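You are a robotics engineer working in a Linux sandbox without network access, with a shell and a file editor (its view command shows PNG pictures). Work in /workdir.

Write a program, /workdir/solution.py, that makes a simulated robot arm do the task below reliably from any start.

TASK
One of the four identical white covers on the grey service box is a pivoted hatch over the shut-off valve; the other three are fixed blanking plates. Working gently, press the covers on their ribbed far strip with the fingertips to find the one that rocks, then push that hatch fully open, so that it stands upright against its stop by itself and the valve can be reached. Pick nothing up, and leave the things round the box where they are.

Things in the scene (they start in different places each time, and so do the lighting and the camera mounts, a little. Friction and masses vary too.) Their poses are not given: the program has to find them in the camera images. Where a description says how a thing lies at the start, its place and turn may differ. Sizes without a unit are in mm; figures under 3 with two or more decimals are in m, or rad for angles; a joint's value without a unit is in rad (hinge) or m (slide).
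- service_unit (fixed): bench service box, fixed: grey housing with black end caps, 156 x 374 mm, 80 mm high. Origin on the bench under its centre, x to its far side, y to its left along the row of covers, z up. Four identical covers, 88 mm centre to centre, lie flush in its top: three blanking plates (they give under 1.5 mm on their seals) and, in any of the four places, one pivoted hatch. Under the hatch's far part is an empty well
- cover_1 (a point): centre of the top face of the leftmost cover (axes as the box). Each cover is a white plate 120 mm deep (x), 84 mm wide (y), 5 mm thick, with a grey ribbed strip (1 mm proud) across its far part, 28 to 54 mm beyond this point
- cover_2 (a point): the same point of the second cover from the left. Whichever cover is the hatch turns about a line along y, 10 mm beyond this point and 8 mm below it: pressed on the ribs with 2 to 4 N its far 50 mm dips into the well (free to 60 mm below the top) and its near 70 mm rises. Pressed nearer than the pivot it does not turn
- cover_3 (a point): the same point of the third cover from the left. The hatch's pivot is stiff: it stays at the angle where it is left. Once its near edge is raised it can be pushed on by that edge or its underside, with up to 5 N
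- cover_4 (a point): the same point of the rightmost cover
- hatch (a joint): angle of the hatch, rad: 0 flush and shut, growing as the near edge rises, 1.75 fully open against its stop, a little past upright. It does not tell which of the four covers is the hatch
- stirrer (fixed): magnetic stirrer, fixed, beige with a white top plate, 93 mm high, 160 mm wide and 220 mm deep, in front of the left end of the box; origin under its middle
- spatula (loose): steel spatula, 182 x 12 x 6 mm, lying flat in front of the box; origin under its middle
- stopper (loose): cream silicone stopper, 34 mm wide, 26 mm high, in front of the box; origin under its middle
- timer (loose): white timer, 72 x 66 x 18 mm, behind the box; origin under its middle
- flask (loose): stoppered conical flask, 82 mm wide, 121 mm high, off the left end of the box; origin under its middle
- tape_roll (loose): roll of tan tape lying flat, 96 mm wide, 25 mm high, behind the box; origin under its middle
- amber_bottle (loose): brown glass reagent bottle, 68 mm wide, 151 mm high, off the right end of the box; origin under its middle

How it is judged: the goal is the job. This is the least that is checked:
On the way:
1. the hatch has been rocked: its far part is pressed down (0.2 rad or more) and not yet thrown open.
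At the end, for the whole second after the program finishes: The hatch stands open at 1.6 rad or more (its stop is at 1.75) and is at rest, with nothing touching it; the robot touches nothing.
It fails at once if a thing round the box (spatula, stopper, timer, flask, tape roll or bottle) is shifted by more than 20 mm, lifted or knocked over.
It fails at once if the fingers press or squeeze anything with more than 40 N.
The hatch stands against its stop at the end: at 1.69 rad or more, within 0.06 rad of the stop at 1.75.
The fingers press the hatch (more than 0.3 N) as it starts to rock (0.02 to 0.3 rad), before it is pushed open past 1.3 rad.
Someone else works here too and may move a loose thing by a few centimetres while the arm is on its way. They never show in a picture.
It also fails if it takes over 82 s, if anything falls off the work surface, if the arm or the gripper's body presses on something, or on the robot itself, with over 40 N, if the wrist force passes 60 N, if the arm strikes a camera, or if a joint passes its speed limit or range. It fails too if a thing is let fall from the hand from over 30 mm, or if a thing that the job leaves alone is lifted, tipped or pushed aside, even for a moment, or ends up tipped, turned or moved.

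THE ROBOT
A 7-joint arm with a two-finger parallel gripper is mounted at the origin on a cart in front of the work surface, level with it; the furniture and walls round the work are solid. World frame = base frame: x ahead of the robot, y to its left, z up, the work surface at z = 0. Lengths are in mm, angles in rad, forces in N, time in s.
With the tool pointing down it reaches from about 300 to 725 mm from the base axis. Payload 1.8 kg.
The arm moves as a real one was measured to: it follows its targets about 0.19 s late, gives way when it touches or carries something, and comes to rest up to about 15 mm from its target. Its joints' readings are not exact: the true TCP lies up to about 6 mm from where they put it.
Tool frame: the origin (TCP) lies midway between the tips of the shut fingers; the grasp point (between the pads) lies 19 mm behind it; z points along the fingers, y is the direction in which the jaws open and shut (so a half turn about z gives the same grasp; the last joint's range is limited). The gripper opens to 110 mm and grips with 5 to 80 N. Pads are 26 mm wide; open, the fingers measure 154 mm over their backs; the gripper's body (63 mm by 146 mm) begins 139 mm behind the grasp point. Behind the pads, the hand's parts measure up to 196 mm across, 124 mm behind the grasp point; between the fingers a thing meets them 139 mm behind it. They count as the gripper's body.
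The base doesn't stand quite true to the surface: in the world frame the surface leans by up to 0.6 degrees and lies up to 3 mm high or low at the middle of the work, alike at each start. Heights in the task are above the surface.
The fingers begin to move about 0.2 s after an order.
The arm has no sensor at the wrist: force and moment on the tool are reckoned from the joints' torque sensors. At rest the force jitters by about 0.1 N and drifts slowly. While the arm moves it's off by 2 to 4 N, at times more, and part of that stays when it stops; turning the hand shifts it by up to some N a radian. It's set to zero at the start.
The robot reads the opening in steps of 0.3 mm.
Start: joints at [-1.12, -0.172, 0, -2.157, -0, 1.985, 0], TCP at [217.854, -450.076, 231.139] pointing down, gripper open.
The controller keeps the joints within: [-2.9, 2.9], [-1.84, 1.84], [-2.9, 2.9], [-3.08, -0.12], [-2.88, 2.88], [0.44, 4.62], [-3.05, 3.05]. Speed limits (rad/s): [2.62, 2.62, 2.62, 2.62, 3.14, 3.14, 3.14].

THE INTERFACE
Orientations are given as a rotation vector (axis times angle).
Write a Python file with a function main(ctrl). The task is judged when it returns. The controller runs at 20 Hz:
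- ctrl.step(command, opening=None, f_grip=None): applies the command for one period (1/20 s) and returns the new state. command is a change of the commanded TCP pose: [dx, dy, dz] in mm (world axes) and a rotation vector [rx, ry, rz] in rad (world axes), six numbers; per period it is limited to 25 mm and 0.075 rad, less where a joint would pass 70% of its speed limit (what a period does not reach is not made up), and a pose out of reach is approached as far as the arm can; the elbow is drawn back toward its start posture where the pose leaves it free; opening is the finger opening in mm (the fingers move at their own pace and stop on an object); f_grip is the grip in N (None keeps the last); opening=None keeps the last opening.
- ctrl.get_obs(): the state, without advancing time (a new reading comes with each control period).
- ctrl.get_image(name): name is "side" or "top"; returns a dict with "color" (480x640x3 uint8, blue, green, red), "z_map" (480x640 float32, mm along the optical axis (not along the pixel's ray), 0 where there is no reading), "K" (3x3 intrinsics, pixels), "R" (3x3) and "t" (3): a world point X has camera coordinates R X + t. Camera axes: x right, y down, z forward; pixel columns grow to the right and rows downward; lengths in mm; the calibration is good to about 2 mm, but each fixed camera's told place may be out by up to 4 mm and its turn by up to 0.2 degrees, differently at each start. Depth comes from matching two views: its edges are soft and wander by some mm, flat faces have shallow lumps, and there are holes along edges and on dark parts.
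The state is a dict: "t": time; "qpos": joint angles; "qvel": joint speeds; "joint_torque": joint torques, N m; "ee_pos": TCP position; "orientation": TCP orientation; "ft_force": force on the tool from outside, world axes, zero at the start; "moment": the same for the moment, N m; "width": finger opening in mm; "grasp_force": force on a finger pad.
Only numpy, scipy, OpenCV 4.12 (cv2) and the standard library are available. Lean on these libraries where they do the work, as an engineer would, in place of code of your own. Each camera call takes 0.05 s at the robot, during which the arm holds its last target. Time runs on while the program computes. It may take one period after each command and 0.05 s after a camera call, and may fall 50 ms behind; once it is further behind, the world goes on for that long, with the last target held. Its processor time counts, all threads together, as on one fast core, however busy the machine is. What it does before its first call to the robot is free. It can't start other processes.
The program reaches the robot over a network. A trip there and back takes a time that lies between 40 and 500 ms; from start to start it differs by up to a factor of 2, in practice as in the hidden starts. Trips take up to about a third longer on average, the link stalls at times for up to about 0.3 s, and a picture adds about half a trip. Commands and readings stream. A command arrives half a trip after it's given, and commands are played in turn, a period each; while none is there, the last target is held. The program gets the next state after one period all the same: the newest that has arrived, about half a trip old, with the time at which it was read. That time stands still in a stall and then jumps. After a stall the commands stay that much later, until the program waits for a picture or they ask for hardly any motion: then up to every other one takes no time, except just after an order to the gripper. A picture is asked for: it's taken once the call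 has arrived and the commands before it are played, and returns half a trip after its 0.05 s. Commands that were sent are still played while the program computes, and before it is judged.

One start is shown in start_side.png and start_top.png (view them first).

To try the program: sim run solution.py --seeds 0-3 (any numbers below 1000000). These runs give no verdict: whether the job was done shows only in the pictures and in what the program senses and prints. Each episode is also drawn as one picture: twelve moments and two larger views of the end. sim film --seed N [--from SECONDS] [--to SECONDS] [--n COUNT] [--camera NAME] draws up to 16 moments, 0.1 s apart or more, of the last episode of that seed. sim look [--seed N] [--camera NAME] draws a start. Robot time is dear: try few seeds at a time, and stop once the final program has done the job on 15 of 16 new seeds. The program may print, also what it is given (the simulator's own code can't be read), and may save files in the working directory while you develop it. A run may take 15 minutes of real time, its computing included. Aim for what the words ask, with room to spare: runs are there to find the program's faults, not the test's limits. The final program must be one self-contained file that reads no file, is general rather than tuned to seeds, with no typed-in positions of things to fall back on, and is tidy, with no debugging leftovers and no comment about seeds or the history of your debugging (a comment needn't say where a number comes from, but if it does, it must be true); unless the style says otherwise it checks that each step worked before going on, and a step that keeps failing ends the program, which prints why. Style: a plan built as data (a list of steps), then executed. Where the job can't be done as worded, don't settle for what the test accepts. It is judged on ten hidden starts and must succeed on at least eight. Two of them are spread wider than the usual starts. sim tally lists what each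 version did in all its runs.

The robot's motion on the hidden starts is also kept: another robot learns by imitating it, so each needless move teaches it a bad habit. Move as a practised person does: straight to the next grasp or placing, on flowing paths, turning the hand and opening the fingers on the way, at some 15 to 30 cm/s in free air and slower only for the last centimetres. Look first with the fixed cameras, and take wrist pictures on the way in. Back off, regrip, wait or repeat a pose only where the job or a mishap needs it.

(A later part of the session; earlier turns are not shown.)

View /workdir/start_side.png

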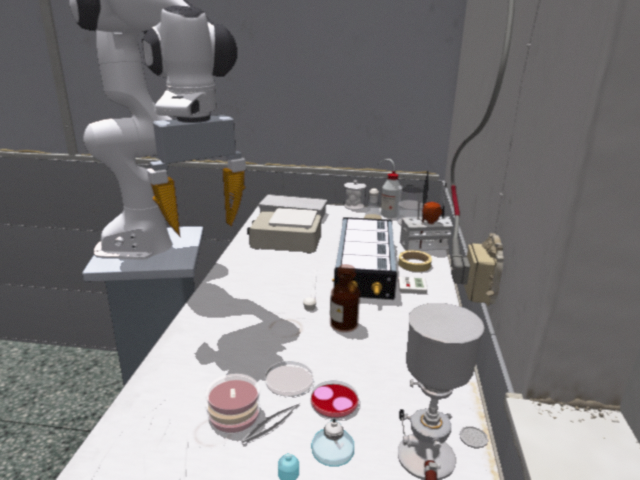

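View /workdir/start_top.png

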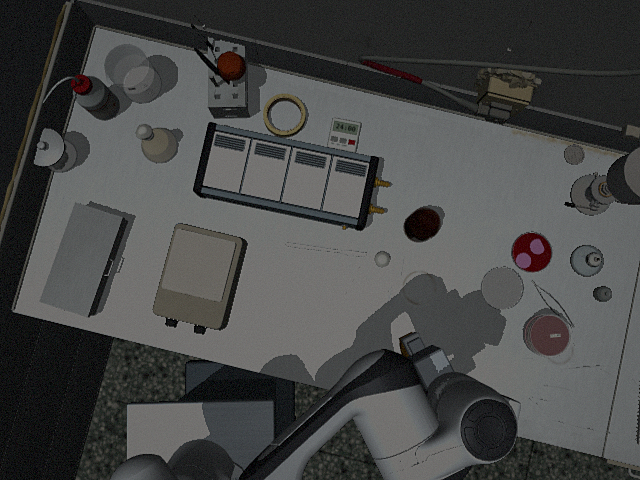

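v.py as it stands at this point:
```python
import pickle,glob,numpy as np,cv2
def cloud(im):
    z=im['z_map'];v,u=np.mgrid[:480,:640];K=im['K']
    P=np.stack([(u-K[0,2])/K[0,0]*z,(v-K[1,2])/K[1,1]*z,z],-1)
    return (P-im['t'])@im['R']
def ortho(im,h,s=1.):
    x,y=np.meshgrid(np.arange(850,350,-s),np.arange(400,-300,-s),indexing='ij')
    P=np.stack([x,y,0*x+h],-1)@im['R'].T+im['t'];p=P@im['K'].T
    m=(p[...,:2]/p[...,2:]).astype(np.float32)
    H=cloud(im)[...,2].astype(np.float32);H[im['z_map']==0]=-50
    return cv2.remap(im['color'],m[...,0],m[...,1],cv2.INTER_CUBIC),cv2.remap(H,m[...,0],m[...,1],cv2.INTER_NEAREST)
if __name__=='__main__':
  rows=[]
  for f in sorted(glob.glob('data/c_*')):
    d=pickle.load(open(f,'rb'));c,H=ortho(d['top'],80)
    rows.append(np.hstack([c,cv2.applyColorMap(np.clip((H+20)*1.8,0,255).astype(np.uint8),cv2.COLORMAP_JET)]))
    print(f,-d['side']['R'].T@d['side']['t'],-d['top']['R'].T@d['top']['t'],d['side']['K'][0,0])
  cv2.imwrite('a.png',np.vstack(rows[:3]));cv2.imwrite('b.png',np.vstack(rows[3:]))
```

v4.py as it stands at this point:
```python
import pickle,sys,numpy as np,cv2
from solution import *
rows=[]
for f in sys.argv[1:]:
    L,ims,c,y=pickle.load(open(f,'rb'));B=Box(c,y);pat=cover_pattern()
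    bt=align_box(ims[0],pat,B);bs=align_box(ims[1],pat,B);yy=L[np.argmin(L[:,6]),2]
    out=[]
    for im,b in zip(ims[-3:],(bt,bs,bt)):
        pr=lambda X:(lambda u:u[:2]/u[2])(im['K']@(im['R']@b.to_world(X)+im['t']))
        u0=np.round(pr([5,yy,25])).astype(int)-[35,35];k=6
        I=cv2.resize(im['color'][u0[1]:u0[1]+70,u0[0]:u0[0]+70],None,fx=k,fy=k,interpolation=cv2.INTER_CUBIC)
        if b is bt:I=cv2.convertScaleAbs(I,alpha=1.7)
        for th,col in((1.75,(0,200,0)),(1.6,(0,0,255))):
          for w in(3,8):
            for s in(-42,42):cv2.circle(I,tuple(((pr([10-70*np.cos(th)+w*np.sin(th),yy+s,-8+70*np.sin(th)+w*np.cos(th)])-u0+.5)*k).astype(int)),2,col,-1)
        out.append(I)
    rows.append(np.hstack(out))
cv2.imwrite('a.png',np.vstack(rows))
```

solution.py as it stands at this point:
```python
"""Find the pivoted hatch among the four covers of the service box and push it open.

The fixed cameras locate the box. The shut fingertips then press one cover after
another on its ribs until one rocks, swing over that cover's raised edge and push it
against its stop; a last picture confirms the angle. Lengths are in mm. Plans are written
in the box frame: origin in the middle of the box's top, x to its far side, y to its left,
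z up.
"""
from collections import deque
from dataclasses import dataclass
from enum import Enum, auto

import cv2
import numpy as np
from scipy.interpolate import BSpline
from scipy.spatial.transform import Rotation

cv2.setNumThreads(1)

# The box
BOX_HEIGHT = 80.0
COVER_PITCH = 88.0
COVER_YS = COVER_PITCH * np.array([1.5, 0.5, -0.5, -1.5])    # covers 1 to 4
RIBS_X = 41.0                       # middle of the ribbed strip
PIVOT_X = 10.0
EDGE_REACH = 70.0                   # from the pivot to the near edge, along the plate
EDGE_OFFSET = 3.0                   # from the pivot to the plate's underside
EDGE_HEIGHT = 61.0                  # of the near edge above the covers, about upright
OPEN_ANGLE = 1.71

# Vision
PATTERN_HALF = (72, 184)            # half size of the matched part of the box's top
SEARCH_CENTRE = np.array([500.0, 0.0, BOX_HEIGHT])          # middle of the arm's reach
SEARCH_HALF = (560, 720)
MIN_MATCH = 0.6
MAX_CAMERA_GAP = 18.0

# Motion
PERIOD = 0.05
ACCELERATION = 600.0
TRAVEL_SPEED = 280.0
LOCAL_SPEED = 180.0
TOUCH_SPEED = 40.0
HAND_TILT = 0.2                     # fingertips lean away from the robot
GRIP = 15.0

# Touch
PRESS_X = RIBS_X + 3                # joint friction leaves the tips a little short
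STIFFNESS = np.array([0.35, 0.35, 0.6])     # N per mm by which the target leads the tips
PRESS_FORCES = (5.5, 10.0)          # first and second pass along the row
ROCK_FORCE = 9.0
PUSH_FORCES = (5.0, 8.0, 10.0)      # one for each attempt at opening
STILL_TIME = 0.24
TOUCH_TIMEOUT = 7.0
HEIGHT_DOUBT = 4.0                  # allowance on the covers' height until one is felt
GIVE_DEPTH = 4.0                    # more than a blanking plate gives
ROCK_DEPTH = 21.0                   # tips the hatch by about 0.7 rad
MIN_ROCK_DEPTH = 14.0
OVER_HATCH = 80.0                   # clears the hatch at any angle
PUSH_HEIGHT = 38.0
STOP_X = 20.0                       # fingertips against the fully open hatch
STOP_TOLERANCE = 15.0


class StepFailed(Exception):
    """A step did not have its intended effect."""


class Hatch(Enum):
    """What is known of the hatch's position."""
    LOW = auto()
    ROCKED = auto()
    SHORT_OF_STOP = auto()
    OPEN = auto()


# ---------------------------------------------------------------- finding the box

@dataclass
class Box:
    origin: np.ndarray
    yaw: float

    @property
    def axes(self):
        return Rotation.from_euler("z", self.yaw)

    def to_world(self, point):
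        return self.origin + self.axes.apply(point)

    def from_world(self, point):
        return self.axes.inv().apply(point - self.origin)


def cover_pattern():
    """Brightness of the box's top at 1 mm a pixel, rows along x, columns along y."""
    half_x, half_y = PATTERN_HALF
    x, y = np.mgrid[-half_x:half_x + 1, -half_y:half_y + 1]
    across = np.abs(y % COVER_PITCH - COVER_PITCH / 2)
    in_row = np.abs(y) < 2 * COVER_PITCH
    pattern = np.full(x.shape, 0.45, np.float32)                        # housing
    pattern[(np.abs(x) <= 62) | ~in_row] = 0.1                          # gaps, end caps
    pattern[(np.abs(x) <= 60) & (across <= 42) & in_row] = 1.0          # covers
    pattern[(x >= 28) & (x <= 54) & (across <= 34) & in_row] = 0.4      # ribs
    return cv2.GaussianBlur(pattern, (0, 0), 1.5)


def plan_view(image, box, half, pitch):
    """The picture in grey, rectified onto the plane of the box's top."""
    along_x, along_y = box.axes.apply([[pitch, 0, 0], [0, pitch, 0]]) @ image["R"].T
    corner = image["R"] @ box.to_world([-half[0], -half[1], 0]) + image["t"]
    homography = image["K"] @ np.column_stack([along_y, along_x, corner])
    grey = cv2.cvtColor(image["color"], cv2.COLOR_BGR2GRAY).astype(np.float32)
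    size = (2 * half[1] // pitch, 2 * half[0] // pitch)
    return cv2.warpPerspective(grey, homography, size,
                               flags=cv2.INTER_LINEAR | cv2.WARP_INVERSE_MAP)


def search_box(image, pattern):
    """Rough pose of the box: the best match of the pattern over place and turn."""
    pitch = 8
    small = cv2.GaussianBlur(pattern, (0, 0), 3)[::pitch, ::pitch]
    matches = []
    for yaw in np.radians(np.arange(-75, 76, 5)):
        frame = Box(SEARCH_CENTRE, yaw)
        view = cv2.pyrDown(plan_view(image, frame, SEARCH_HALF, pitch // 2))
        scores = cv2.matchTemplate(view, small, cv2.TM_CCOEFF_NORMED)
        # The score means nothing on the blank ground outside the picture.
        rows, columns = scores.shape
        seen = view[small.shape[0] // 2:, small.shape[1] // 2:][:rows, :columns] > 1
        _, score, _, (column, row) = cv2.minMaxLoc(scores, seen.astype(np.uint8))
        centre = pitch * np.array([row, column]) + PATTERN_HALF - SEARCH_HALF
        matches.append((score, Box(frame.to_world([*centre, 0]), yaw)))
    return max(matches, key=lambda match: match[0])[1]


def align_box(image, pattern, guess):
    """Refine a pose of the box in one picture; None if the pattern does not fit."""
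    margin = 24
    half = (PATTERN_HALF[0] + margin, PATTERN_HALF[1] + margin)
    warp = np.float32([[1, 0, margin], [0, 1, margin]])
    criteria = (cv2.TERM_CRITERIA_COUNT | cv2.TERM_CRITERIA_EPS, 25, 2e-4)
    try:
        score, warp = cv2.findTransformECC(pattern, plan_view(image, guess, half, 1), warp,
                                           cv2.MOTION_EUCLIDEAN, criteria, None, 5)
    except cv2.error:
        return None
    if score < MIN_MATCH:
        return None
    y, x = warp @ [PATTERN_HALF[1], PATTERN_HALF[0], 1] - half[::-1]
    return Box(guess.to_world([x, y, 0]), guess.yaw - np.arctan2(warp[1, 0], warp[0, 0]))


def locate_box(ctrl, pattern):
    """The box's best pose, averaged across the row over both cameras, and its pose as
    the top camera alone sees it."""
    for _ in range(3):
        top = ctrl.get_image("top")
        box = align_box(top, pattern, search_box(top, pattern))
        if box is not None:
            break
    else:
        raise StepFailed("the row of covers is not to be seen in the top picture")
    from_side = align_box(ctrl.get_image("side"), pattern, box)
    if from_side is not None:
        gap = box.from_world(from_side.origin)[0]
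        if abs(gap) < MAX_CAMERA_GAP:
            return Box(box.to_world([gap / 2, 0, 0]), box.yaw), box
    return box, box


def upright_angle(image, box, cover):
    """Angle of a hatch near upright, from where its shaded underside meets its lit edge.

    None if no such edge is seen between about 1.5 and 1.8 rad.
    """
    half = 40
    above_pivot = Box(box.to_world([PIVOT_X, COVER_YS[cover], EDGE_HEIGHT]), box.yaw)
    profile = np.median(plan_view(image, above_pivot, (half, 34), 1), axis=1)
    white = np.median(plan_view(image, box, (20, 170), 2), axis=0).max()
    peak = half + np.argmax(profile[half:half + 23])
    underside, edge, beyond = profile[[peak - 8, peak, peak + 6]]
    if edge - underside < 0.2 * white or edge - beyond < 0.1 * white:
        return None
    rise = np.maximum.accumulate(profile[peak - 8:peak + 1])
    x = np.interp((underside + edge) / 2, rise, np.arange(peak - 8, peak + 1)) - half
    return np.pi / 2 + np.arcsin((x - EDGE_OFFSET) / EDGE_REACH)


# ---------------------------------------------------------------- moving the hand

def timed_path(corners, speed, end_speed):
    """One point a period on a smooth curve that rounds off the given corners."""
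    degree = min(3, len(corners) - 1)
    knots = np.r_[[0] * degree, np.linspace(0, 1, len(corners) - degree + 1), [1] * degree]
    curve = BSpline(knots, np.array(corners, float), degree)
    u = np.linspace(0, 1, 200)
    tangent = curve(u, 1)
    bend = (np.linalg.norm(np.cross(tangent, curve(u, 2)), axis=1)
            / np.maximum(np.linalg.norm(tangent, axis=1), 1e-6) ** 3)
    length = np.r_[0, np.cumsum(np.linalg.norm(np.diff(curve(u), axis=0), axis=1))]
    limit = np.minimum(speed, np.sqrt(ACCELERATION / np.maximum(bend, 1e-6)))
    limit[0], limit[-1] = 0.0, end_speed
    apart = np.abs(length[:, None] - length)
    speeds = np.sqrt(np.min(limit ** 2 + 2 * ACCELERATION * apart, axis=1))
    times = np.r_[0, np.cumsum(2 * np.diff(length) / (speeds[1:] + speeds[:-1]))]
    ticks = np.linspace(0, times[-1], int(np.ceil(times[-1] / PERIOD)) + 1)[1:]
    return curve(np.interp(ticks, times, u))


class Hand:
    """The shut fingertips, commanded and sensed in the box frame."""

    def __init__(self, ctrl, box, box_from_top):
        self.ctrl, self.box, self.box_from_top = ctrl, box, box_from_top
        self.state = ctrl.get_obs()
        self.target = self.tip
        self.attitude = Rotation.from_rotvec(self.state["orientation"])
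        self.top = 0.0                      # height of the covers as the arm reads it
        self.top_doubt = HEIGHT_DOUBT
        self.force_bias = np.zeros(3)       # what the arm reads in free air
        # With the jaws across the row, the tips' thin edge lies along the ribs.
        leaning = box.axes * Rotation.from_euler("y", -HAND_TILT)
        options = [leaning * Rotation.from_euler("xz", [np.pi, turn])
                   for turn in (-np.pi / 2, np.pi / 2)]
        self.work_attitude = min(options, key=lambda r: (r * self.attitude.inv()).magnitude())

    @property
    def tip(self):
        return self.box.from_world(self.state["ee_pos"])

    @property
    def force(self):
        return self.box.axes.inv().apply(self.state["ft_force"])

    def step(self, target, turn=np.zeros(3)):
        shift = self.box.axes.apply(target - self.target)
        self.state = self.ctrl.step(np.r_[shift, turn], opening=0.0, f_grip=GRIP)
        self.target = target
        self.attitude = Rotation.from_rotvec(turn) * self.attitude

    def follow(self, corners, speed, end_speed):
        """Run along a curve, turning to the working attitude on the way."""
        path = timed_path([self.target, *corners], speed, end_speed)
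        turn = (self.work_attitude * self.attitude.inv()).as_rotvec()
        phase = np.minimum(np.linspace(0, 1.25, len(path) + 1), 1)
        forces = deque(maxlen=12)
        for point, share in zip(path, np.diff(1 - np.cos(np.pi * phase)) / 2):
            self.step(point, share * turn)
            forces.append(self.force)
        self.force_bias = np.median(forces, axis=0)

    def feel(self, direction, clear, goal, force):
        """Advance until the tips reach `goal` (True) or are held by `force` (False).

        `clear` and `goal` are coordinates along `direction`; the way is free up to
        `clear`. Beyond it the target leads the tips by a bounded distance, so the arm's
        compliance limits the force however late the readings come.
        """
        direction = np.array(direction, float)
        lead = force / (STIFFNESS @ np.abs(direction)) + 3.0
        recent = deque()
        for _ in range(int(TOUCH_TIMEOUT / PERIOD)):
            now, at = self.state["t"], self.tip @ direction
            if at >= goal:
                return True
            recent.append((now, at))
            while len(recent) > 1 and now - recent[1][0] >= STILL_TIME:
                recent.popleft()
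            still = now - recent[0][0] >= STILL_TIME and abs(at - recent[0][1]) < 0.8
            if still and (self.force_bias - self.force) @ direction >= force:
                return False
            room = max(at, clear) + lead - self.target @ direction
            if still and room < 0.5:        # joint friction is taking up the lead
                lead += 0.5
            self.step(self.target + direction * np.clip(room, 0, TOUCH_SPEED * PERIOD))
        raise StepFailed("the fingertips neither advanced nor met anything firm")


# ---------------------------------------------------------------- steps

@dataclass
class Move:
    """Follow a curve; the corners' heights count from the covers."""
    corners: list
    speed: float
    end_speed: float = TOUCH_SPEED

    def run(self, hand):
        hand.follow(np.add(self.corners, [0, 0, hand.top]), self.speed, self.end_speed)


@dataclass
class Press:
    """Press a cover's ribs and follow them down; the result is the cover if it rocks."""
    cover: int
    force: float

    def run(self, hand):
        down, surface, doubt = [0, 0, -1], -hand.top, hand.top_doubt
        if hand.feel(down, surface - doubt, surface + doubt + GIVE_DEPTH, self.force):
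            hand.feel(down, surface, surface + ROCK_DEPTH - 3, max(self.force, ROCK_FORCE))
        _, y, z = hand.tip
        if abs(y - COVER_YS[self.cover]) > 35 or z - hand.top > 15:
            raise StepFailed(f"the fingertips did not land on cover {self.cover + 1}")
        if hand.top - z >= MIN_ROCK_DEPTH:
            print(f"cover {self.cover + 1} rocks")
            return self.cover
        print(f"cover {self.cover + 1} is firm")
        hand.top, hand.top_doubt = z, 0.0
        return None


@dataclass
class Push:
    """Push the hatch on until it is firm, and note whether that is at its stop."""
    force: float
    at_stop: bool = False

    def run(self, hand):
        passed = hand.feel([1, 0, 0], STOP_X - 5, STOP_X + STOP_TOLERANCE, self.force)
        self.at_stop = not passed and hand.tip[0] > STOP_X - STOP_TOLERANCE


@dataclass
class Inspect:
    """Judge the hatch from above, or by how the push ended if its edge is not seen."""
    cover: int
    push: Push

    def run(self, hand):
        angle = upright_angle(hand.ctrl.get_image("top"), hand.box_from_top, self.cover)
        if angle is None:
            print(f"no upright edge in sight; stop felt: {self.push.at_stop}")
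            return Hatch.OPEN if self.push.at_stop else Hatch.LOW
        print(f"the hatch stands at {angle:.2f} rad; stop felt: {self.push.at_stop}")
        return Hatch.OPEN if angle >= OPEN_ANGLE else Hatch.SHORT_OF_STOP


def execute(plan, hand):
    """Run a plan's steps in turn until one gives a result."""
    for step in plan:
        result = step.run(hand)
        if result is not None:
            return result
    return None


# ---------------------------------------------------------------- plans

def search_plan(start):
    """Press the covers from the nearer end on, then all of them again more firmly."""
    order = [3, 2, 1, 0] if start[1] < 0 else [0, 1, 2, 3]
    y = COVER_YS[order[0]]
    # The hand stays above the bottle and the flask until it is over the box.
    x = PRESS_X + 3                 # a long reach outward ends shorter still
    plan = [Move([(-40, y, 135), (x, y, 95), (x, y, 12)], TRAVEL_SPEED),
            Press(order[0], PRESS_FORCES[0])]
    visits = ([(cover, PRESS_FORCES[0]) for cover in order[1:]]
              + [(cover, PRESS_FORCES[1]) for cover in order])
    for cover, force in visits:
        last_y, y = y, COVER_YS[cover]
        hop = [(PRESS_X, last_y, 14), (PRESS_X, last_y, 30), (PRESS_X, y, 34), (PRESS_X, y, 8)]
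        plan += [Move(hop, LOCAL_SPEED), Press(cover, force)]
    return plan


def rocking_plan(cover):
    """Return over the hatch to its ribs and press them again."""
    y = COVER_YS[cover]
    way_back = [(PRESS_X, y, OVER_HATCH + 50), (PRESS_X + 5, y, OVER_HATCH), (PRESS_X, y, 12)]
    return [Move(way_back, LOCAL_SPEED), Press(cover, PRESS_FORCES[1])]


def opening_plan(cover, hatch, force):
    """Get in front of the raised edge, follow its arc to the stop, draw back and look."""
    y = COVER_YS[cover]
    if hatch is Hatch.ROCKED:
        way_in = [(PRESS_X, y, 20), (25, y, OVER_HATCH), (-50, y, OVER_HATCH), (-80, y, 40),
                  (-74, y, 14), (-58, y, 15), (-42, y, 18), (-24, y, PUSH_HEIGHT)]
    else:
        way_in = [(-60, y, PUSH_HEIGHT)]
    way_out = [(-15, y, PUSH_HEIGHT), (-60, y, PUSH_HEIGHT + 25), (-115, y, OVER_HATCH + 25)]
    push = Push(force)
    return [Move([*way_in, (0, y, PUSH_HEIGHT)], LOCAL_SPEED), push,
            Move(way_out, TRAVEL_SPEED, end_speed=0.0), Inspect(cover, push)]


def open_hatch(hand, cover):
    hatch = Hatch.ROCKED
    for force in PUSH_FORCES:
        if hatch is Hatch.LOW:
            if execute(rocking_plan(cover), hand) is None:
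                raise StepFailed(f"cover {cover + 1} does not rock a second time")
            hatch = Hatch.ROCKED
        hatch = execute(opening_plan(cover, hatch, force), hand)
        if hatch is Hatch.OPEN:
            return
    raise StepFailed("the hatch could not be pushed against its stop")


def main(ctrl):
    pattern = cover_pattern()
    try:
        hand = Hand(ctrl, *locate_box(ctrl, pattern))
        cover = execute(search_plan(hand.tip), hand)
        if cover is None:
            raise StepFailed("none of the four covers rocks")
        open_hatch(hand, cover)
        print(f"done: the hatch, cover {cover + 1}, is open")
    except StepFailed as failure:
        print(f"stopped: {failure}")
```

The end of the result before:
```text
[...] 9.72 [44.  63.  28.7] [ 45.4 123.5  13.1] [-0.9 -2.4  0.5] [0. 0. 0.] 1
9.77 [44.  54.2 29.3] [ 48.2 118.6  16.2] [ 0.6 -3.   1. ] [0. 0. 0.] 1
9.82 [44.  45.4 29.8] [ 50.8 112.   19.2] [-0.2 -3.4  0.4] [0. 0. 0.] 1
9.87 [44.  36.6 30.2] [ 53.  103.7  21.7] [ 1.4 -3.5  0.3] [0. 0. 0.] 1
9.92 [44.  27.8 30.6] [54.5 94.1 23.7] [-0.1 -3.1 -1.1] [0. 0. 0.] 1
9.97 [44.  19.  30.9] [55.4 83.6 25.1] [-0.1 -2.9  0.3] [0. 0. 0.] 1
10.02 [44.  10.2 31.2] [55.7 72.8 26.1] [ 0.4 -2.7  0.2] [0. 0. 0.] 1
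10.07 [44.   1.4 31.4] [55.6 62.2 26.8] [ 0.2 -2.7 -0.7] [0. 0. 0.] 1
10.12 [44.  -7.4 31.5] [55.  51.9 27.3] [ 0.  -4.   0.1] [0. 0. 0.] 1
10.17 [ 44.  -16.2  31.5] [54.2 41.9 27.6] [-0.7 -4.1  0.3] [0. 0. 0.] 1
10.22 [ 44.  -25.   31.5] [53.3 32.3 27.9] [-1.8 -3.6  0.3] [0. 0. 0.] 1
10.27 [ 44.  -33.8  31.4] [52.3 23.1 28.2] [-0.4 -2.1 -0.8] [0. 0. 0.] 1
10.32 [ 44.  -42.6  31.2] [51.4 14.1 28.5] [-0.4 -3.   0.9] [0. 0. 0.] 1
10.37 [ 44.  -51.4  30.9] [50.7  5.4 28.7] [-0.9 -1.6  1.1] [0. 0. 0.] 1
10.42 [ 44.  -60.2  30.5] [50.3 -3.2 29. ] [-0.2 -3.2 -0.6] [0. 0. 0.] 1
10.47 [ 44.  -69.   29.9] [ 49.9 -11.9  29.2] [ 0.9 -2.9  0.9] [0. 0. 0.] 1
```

```bash
cd /workdir; cat > t3.py <<'E'
import pickle,glob
from solution import *
from v import cloud
np.set_printoptions(precision=1,suppress=True,linewidth=200)
pat=cover_pattern()
for f in sorted(glob.glob('data/r_*')):
    L,ims,c,y=pickle.load(open(f,'rb'));B=Box(c,y);side=[i for i in ims if i['K'][0,0]<600][0]
    bt=align_box(ims[0],pat,B);bs=align_box(side,pat,bt)
    m=(L[:,6]>30)&(L[:,6]<48)&(L[:,1]-L[:,4]>10)&(abs(L[:,3]-40)<4)&(L[:,4]>0);s=L[m,4].max()-21.5
    hs=[]
    for im in(ims[0],side):
        P=B.from_world(cloud(im).reshape(-1,3));hs.append(np.median(P[(abs(P[:,0])<50)&(abs(P[:,1])<160)&(abs(P[:,2])<20),2]))
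    T=B.from_world(bt.origin);S=None if bs is None else B.from_world(bs.origin)
    cam=B.from_world(-side['R'].T@side['t']);n=np.array([-cam[1],cam[0],0]);n/=np.linalg.norm(n)
    fused=T+n*((S-T)@n)/2
    print(f,'yaw %.0f cover y %.0f stop err %.1f'%(np.degrees(y),L[m,2][-1],s),'top',T[:2]-[s,0],'side',S[:2]-[s,0],'fused %.1f'%(fused[0]-s),np.array(hs),np.degrees(bs.yaw-bt.yaw).round(1))
E
python3 t3.py; python3 v4.py data/r_260140.pkl data/r_242698.pkl
```

View /workdir/pics/film_28_103.png

```text
data/r_239313.pkl yaw -27 cover y 132 stop err 0.2 top [2.2 0. ] side [-2.7  5.1] fused 0.6 [0.1 4.1] 0.5
data/r_242698.pkl yaw -46 cover y 132 stop err 0.0 top [2. 0.] side [-2.  -7.6] fused -1.1 [-4.2 -2.4] 0.6
data/r_246076.pkl yaw -24 cover y 44 stop err -2.7 top [ 0.8 -0. ] side [ 4.5 -4.7] fused 2.1 [-2.5 -7. ] 0.1
data/r_247429.pkl yaw -12 cover y -132 stop err 1.5 top [-1.1  0. ] side [-2.  7.] fused -1.5 [-1.5 -1.9] 0.3
data/r_247881.pkl yaw -30 cover y 44 stop err 2.5 top [-5.  0.] side [ 0.1 -2.2] fused -3.1 [-2.4 -1.5] 0.5
data/r_249706.pkl yaw -25 cover y 44 stop err -1.6 top [-1.2  0. ] side [ 4.5 -5.7] fused 0.8 [-1.5  0.4] 0.1
data/r_252012.pkl yaw -18 cover y -44 stop err 0.7 top [-4.9  0. ] side [ 3.5 -7.5] fused -1.2 [-6.5 -1.9] 0.0
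data/r_260140.pkl yaw -47 cover y 132 stop err 9.2 top [-6.6  0. ] side [-11.9  -0.5] fused -8.4 [5.9 4.3] 0.4
data/r_261435.pkl yaw -27 cover y 44 stop err 2.2 top [-0.8 -0. ] side [-3.5  5.1] fused -1.4 [-4.7 -1. ] 0.3
data/r_269988.pkl yaw -15 cover y 44 stop err 1.0 top [ 1.1 -0. ] side [-3.1 -0.6] fused -1.0 [ 3.8 -1.3] 0.1
data/r_273233.pkl yaw -35 cover y 132 stop err -1.0 top [ 0.8 -0. ] side [1.1 5.2] fused 2.0 [-7.1 -3.5] 0.1
```

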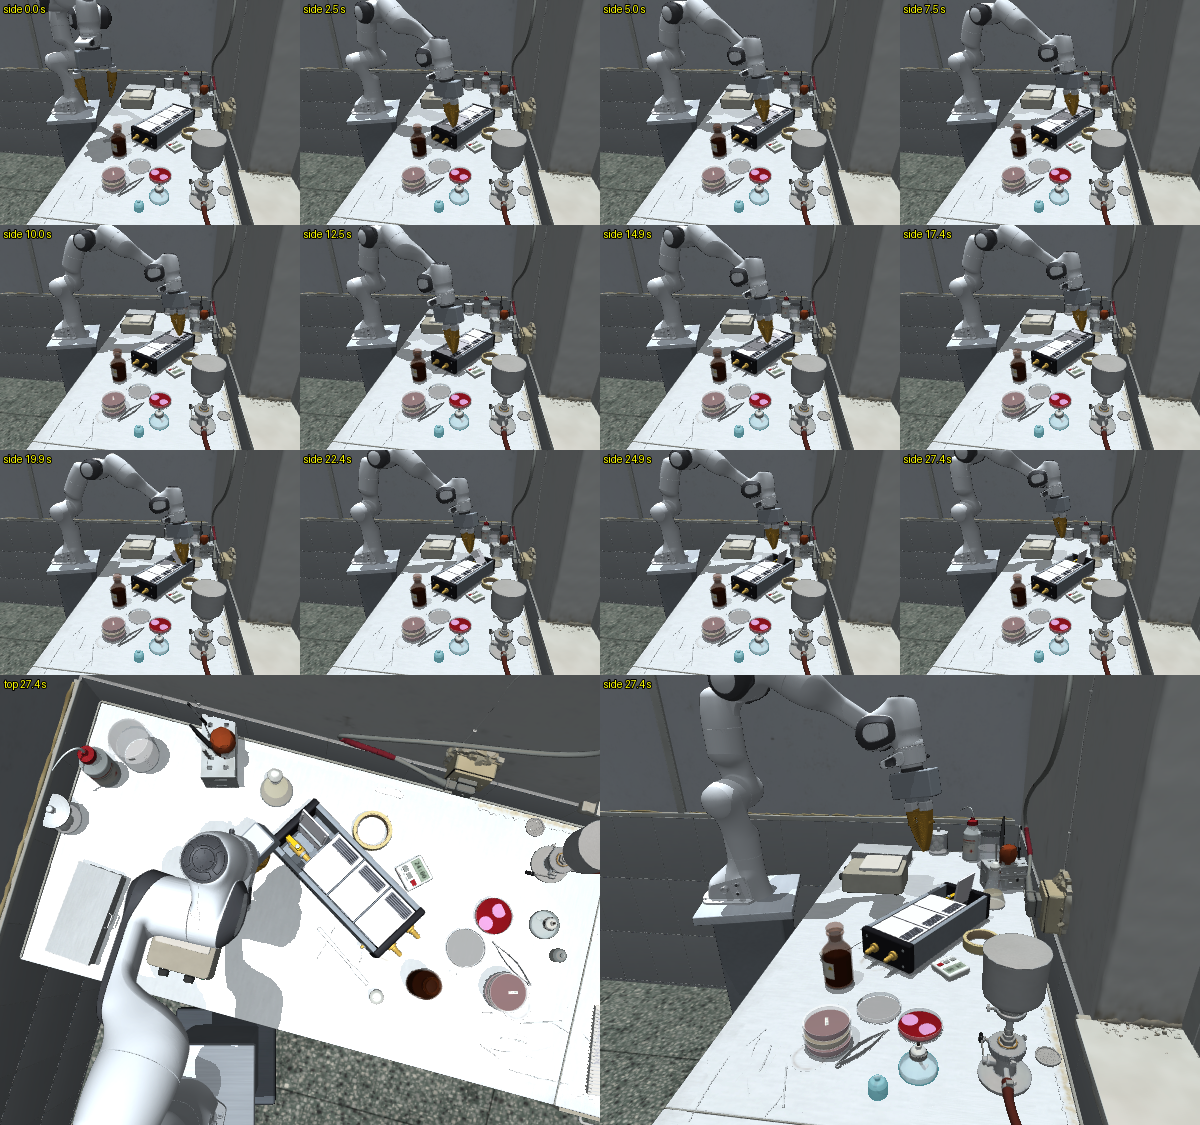

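```bash
cd /workdir; python3 - <<'E'
s=open('solution.py').read()
def rep(a,b):
    global s
    assert s.count(a)==1,a
    s=s.replace(a,b)
rep("PRESS_X = RIBS_X + 3                # joint friction leaves the tips a little short","PRESS_X = RIBS_X + 7.5              # joint friction leaves the tips short of their aim")
rep("(5.5, 10.0)","(6.5, 10.0)")
rep("ROCK_FORCE = 9.0\n","ROCK_FORCE = 9.0\nROCK_SLANT = (-0.4, 0.0, 0.0)       # the ribs draw toward the pivot as they dip\n")
rep('''    x = PRESS_X + 3                 # a long reach outward ends shorter still
''','')
rep("(x, y, 95), (x, y, 12)]","(PRESS_X, y, 95), (PRESS_X, y, 12)]")
rep("def feel(self, direction, clear, goal, force):","def feel(self, direction, clear, goal, force, slant=(0.0, 0.0, 0.0)):")
rep('''compliance limits the force however late the readings come.
''','''compliance limits the force however late the readings come. `slant` is a sideways
        shift for each mm of advance.
''')
rep('''            self.step(self.target + direction * np.clip(room, 0, TOUCH_SPEED * PERIOD))
''','''            advance = np.clip(room, 0, TOUCH_SPEED * PERIOD)
            self.step(self.target + (direction + slant) * advance)
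''')
rep('''            hand.feel(down, surface, surface + ROCK_DEPTH - 3, max(self.force, ROCK_FORCE))
''','''            hand.feel(down, surface, surface + ROCK_DEPTH, max(self.force, ROCK_FORCE),
                      ROCK_SLANT)
''')
rep("ROCK_DEPTH = 21.0                   # tips the hatch by about 0.7 rad","ROCK_DEPTH = 18.0                   # tips the hatch by 0.6 rad or so")
rep("hop = [(PRESS_X, last_y, 14), (PRESS_X, last_y, 30),","hop = [(RIBS_X, last_y, 14), (RIBS_X, last_y, 30),")
rep("(PRESS_X + 5, y, OVER_HATCH)","(PRESS_X, y, OVER_HATCH)")
rep("way_in = [(PRESS_X, y, 20)","way_in = [(RIBS_X, y, 20)")
rep("STOP_X = 20.0 ","STOP_X = 21.0 ")
open('solution.py','w').write(s)
E
cat solution.py wrap.txt > dbg.py; sim run dbg.py --seeds 103,3,5 | grep -v drawn
```

```text
seed 103: ran (17.67 s)
  peaks (forces smoothed over 0.04 s; joint_speed as a share of its limit): {'wrist_N': 10.46, 'joint_speed': 0.58}
  printed:
      feel False t 2.2-3.3 tip [ 4.010e+01 -1.292e+02 -1.000e-01] tgt [  48.5 -132.   -14.9] F [-3.7  0.3  6.9] bias [-0.1 -2.3  0.5]
    cover 4 is firm
      feel False t 4.5-5.3 tip [ 38.4 -41.4   0.2] tgt [ 48.5 -44.  -14. ] F [-2.3  1.3  7. ] bias [-0.2 -3.8 -0.4]
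    cover 3 is firm
      feel False t 6.4-7.2 tip [38.  45.9  0.5] tgt [ 48.5  44.  -13.7] F [-3.3  1.8  7. ] bias [ 0.1 -4.  -0.2]
    cover 2 is firm
      feel True t 8.4-9.6 tip [ 41.2 133.3  -3.7] tgt [ 48.5 132.  -17.6] F [-2.9  2.1  3.2] bias [ 0.4 -3.8 -0.6]
      feel True t 9.7-10.6 tip [ 46.3 132.9 -17.9] tgt [ 41.4 132.  -35.4] F [0.2 0.3 4.3] bias [ 0.4 -3.8 -0.6]
    cover 1 rocks
      feel False t 12.9-14.3 tip [ 30.7 130.6  39.5] tgt [ 48.2 132.   38.5] F [-5.2 -1.3  1.4] bias [-1.2 -3.  -1. ]
    the hatch stands at 1.76 rad; stop felt: True
    done: the hatch, cover 1, is open
    end 15.4667 [ 544. -365.   80.] -47.0
    260140
seed 3: ran (14.73 s, 0.23 s of it while the program computed)
  peaks (forces smoothed over 0.04 s; joint_speed as a share of its limit): {'wrist_N': 11.52, 'joint_speed': 0.4}
  printed:
      feel False t 2.7-3.5 tip [  40.6 -129.6    0.5] tgt [  48.5 -132.   -13.3] F [-2.6 -0.5  6.9] bias [ 0.6 -1.1 -1.2]
    cover 4 is firm
      feel False t 4.7-5.5 tip [ 43.2 -42.1   0.8] tgt [ 48.5 -44.  -13.3] F [-2.8  2.3  6.9] bias [ 0.4 -2.9 -1.2]
    cover 3 is firm
      feel True t 6.6-7.4 tip [41.  45.  -4.5] tgt [ 48.5  44.  -15.7] F [-1.3 -1.2  1.6] bias [ 0.9 -1.8 -0.8]
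      feel True t 7.5-8.1 tip [ 44.2  44.9 -18.1] tgt [ 40.9  44.  -34.8] F [ 0.2 -0.6  1.1] bias [ 0.9 -1.8 -0.8]
    cover 2 rocks
      feel False t 10.4-11.6 tip [18.7 43.5 39.7] tgt [36.3 44.  38.8] F [-7.1  0.7  2.1] bias [ 0.1 -1.5 -1.9]
    the hatch stands at 1.75 rad; stop felt: True
    done: the hatch, cover 2, is open
    end 12.6917 [ 593. -186.   80.] -24.0
    246076
seed 5: ran (11.02 s)
  peaks (forces smoothed over 0.04 s; joint_speed as a share of its limit): {'wrist_N': 7.75, 'joint_speed': 0.3}
  printed:
      feel True t 2.6-3.8 tip [  43.7 -128.2   -8.3] tgt [  48.5 -132.   -21.2] F [-0.1 -1.4  0.7] bias [1.6 0.3 1.3]
      feel True t 3.9-4.4 tip [  45.3 -131.   -19. ] tgt [  42.8 -132.   -35.5] F [ 0.4 -0.8  2.1] bias [1.6 0.3 1.3]
    cover 4 rocks
      feel False t 6.7-7.9 tip [  22.6 -129.    39.8] tgt [  40.1 -132.    38. ] F [-6.6 -0.6  1.9] bias [ 1.3 -0.2 -0.7]
    the hatch stands at 1.75 rad; stop felt: True
    done: the hatch, cover 4, is open
    end 8.975 [ 617. -241.   80.] -12.0
    247429
3 run
```

```bash
cd /workdir; sim run solution.py --seeds 200-207 | grep -v -e drawn -e printed
```

```bash
cd /workdir; sim run solution.py --seeds 208-215 | grep -v -e printed; sim tally
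```

```text
seed 200: ran (13.92 s, 0.38 s of it while the program computed)
  peaks (forces smoothed over 0.04 s; joint_speed as a share of its limit): {'wrist_N': 10.82, 'joint_speed': 0.6}
    cover 4 is firm
    cover 3 is firm
    cover 2 rocks
    the hatch stands at 1.75 rad; stop felt: True
    done: the hatch, cover 2, is open
seed 201: ran (12.43 s, 0.41 s of it while the program computed)
  peaks (forces smoothed over 0.04 s; joint_speed as a share of its limit): {'wrist_N': 9.7, 'joint_speed': 0.55}
    cover 4 is firm
    cover 3 rocks
    the hatch stands at 1.75 rad; stop felt: True
    done: the hatch, cover 3, is open
seed 202: ran (16.08 s, 0.3 s of it while the program computed)
  peaks (forces smoothed over 0.04 s; joint_speed as a share of its limit): {'wrist_N': 11.68, 'joint_speed': 0.4}
    cover 4 is firm
    cover 3 is firm
    cover 2 is firm
    cover 1 rocks
    the hatch stands at 1.75 rad; stop felt: True
    done: the hatch, cover 1, is open
seed 203: ran (11.93 s, 0.15 s of it while the program computed)
  peaks (forces smoothed over 0.04 s; joint_speed as a share of its limit): {'wrist_N': 9.9, 'joint_speed': 0.4}
    cover 4 is firm
    cover 3 rocks
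    the hatch stands at 1.76 rad; stop felt: True
    done: the hatch, cover 3, is open
seed 204: ran (14.51 s, 0.11 s of it while the program computed)
  peaks (forces smoothed over 0.04 s; joint_speed as a share of its limit): {'wrist_N': 10.49, 'joint_speed': 0.31}
    cover 4 is firm
    cover 3 is firm
    cover 2 rocks
    the hatch stands at 1.75 rad; stop felt: True
    done: the hatch, cover 2, is open
seed 205: ran (16.9 s, 0.18 s of it while the program computed)
  peaks (forces smoothed over 0.04 s; joint_speed as a share of its limit): {'wrist_N': 11.02, 'joint_speed': 0.57}
    cover 4 is firm
    cover 3 is firm
    cover 2 is firm
    cover 1 rocks
    no upright edge in sight; stop felt: True
    done: the hatch, cover 1, is open
seed 206: ran (10.42 s, 0.18 s of it while the program computed)
  peaks (forces smoothed over 0.04 s; joint_speed as a share of its limit): {'wrist_N': 7.88, 'joint_speed': 0.3}
    cover 4 rocks
    the hatch stands at 1.75 rad; stop felt: True
    done: the hatch, cover 4, is open
seed 207: ran (15.95 s, 0.16 s of it while the program computed)
  peaks (forces smoothed over 0.04 s; joint_speed as a share of its limit): {'wrist_N': 11.38, 'joint_speed': 0.38}
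    cover 4 is firm
    cover 3 is firm
    cover 2 is firm
    cover 1 rocks
    the hatch stands at 1.75 rad; stop felt: True
    done: the hatch, cover 1, is open
8 run
```

```text
seed 208: ran (16.1 s, 0.11 s of it while the program computed)
  peaks (forces smoothed over 0.04 s; joint_speed as a share of its limit): {'wrist_N': 10.94, 'joint_speed': 0.61}
    cover 4 is firm
    cover 3 is firm
    cover 2 is firm
    cover 1 rocks
    the hatch stands at 1.76 rad; stop felt: True
    done: the hatch, cover 1, is open
seed 209: ran (14.69 s, 0.25 s of it while the program computed)
  peaks (forces smoothed over 0.04 s; joint_speed as a share of its limit): {'wrist_N': 10.73, 'joint_speed': 0.31}
    cover 4 is firm
    cover 3 is firm
    cover 2 rocks
    the hatch stands at 1.75 rad; stop felt: True
    done: the hatch, cover 2, is open
seed 210: ran (12.86 s, 0.05 s of it while the program computed)
  peaks (forces smoothed over 0.04 s; joint_speed as a share of its limit): {'wrist_N': 11.08, 'joint_speed': 0.59}
    cover 4 is firm
    cover 3 rocks
    the hatch stands at 1.75 rad; stop felt: True
    done: the hatch, cover 3, is open
seed 211: ran (16.88 s, 0.24 s of it while the program computed)
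  peaks (forces smoothed over 0.04 s; joint_speed as a share of its limit): {'wrist_N': 9.47, 'joint_speed': 0.58}
    cover 4 is firm
    cover 3 is firm
    cover 2 is firm
    cover 1 rocks
    the hatch stands at 1.76 rad; stop felt: True
    done: the hatch, cover 1, is open
seed 212: ran (15.69 s)
  peaks (forces smoothed over 0.04 s; joint_speed as a share of its limit): {'wrist_N': 11.15, 'joint_speed': 0.38}
    cover 4 is firm
    cover 3 is firm
    cover 2 is firm
    cover 1 rocks
    the hatch stands at 1.75 rad; stop felt: True
    done: the hatch, cover 1, is open
seed 213: ran (15.77 s, 0.05 s of it while the program computed)
  peaks (forces smoothed over 0.04 s; joint_speed as a share of its limit): {'wrist_N': 9.22, 'joint_speed': 0.33}
    cover 4 is firm
    cover 3 is firm
    cover 2 is firm
    cover 1 rocks
    the hatch stands at 1.75 rad; stop felt: True
    done: the hatch, cover 1, is open
seed 214: ran (16.27 s, 0.06 s of it while the program computed)
  peaks (forces smoothed over 0.04 s; joint_speed as a share of its limit): {'wrist_N': 10.02, 'joint_speed': 0.6}
    cover 4 is firm
    cover 3 is firm
    cover 2 is firm
    cover 1 rocks
    the hatch stands at 1.75 rad; stop felt: True
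    done: the hatch, cover 1, is open
seed 215: ran (15.52 s, 0.08 s of it while the program computed)
  peaks (forces smoothed over 0.04 s; joint_speed as a share of its limit): {'wrist_N': 10.58, 'joint_speed': 0.52}
    cover 4 is firm
    cover 3 is firm
    cover 2 is firm
    cover 1 rocks
    the hatch stands at 1.76 rad; stop felt: True
    done: the hatch, cover 1, is open
seed 208 drawn, picture: /workdir/pics/film_47_208.png
seed 209 drawn, picture: /workdir/pics/film_47_209.png
seed 210 drawn, picture: /workdir/pics/film_47_210.png
seed 211 drawn, picture: /workdir/pics/film_47_211.png
seed 212 drawn, picture: /workdir/pics/film_47_212.png
seed 213 drawn, picture: /workdir/pics/film_47_213.png
seed 214 drawn, picture: /workdir/pics/film_47_214.png
seed 215 drawn, picture: /workdir/pics/film_47_215.png
8 run
version 1, cap.py: 6 runs, on seeds 0-5; peak wrist force 0 N, highest fall 0 mm, largest shift of a thing to be left alone 0 mm
version 2, e1.py: 1 runs, on seeds 1; peak wrist force 18 N, highest fall 0 mm, largest shift of a thing to be left alone 0 mm
version 3, dbg.py: 1 runs, on seeds 1; peak wrist force 11 N, highest fall 0 mm, largest shift of a thing to be left alone 0 mm
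version 4, dbg.py: 4 runs, on seeds 2-5; peak wrist force 14 N, highest fall 0 mm, largest shift of a thing to be left alone 0 mm
version 5, dbg.py: 6 runs, on seeds 4,6-10; peak wrist force 11 N, highest fall 0 mm, largest shift of a thing to be left alone 0 mm
version 6, dbg2.py: 1 runs, on seeds 5; peak wrist force 20 N, highest fall 0 mm, largest shift of a thing to be left alone 0 mm
version 7, solution.py: 8 runs, on seeds 100-107; peak wrist force 13 N, highest fall 0 mm, largest shift of a thing to be left alone 0 mm
version 8, dbg.py: 1 runs, on seeds 103; peak wrist force 13 N, highest fall 0 mm, largest shift of a thing to be left alone 0 mm
version 9, dbg.py: 3 runs, on seeds 3,5,103; peak wrist force 12 N, highest fall 0 mm, largest shift of a thing to be left alone 0 mm
version 10, solution.py as it stands: 16 runs, on seeds 200-215; peak wrist force 12 N, highest fall 0 mm, largest shift of a thing to be left alone 0 mm
```

```bash
cd /workdir; python3 -c "
import cv2,glob
a=cv2.imread(glob.glob('pics/film_*_205.png')[0]);b=cv2.imread(glob.glob('pics/film_*_211.png')[0])
f=lambda a:cv2.resize(np.hstack([a[740:960,150:420],a[800:1020,830:1100]]),None,fx=3,fy=3,interpolation=cv2.INTER_CUBIC)
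import numpy as np
cv2.imwrite('a.png',np.vstack([f(a),f(b)]))"; awk 'length>95' solution.py; grep -n "import\|open(" solution.py
```

View /workdir/a.png

```text
9:from collections import deque
10:from dataclasses import dataclass
11:from enum import Enum, auto
13:import cv2
14:import numpy as np
15:from scipy.interpolate import BSpline
16:from scipy.spatial.transform import Rotation
```

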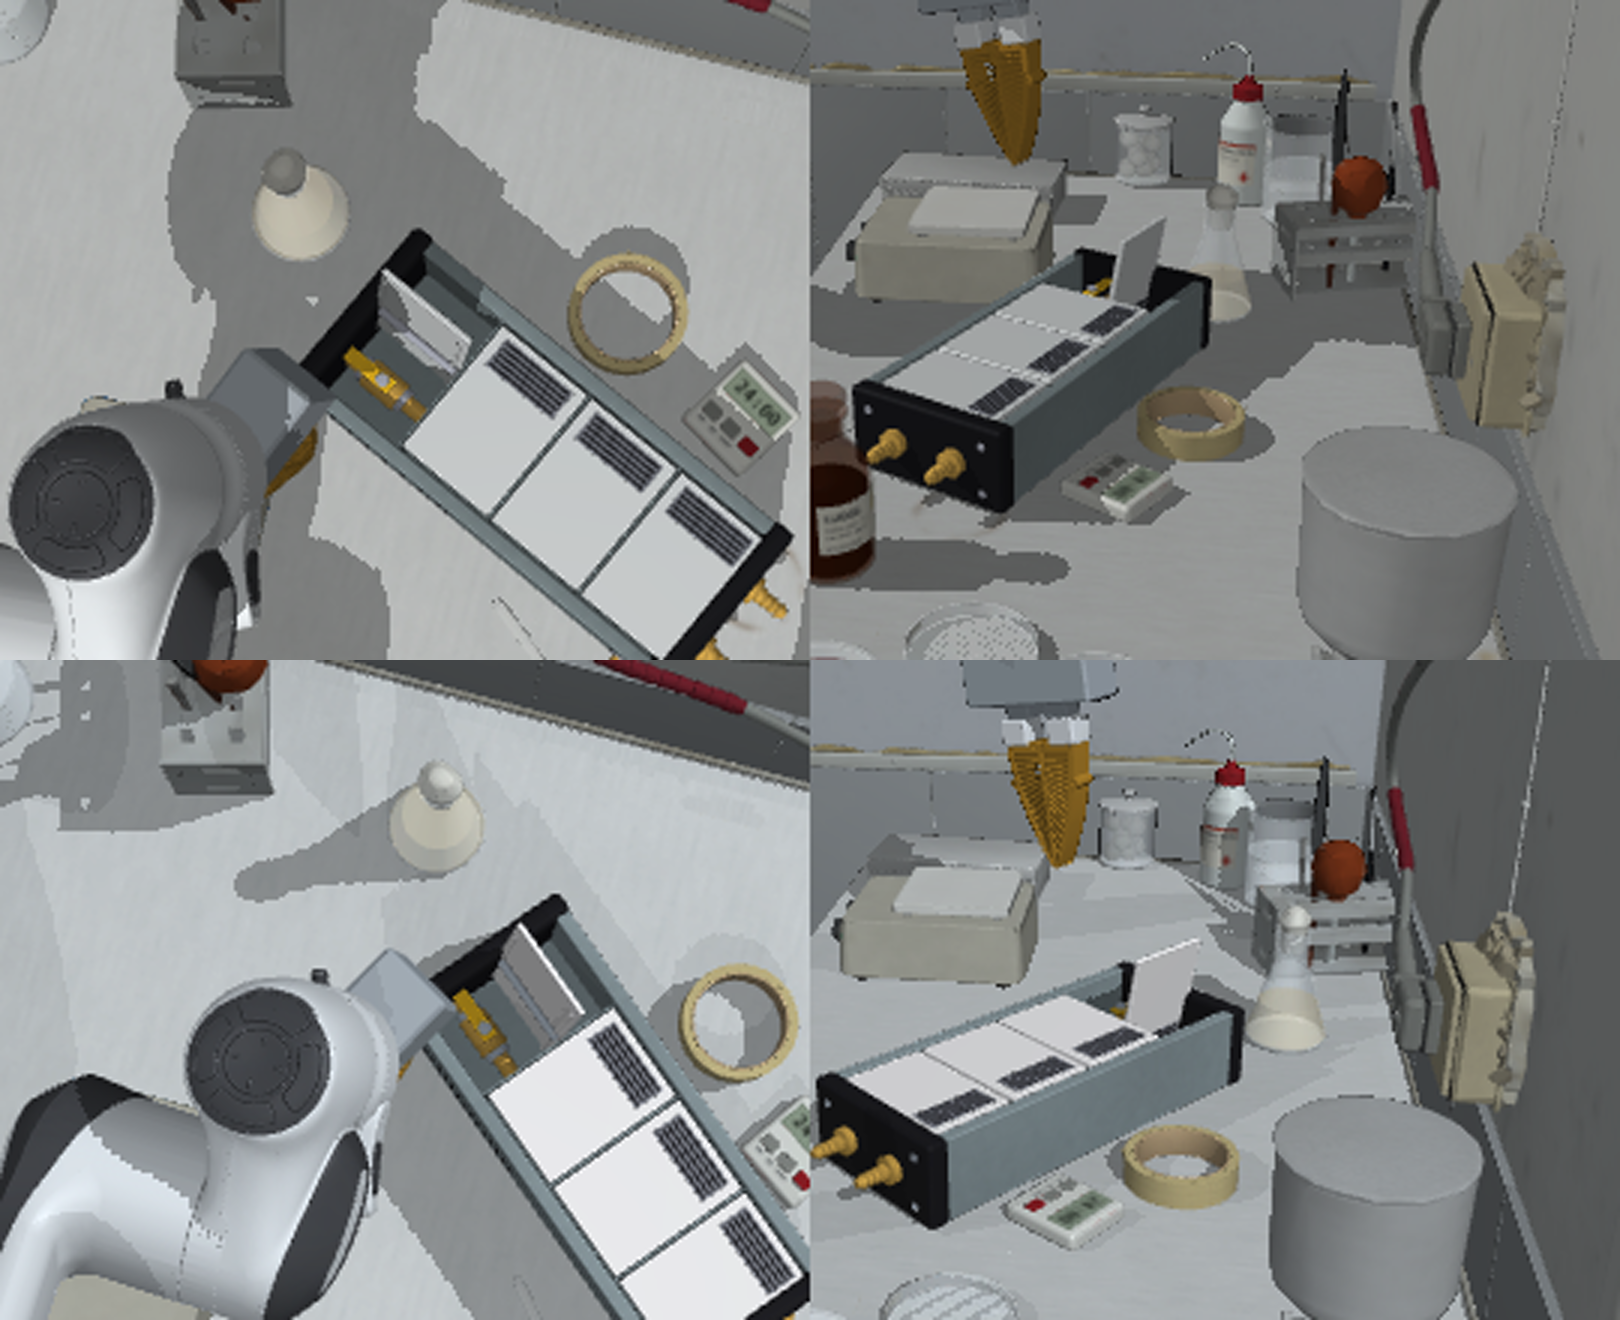

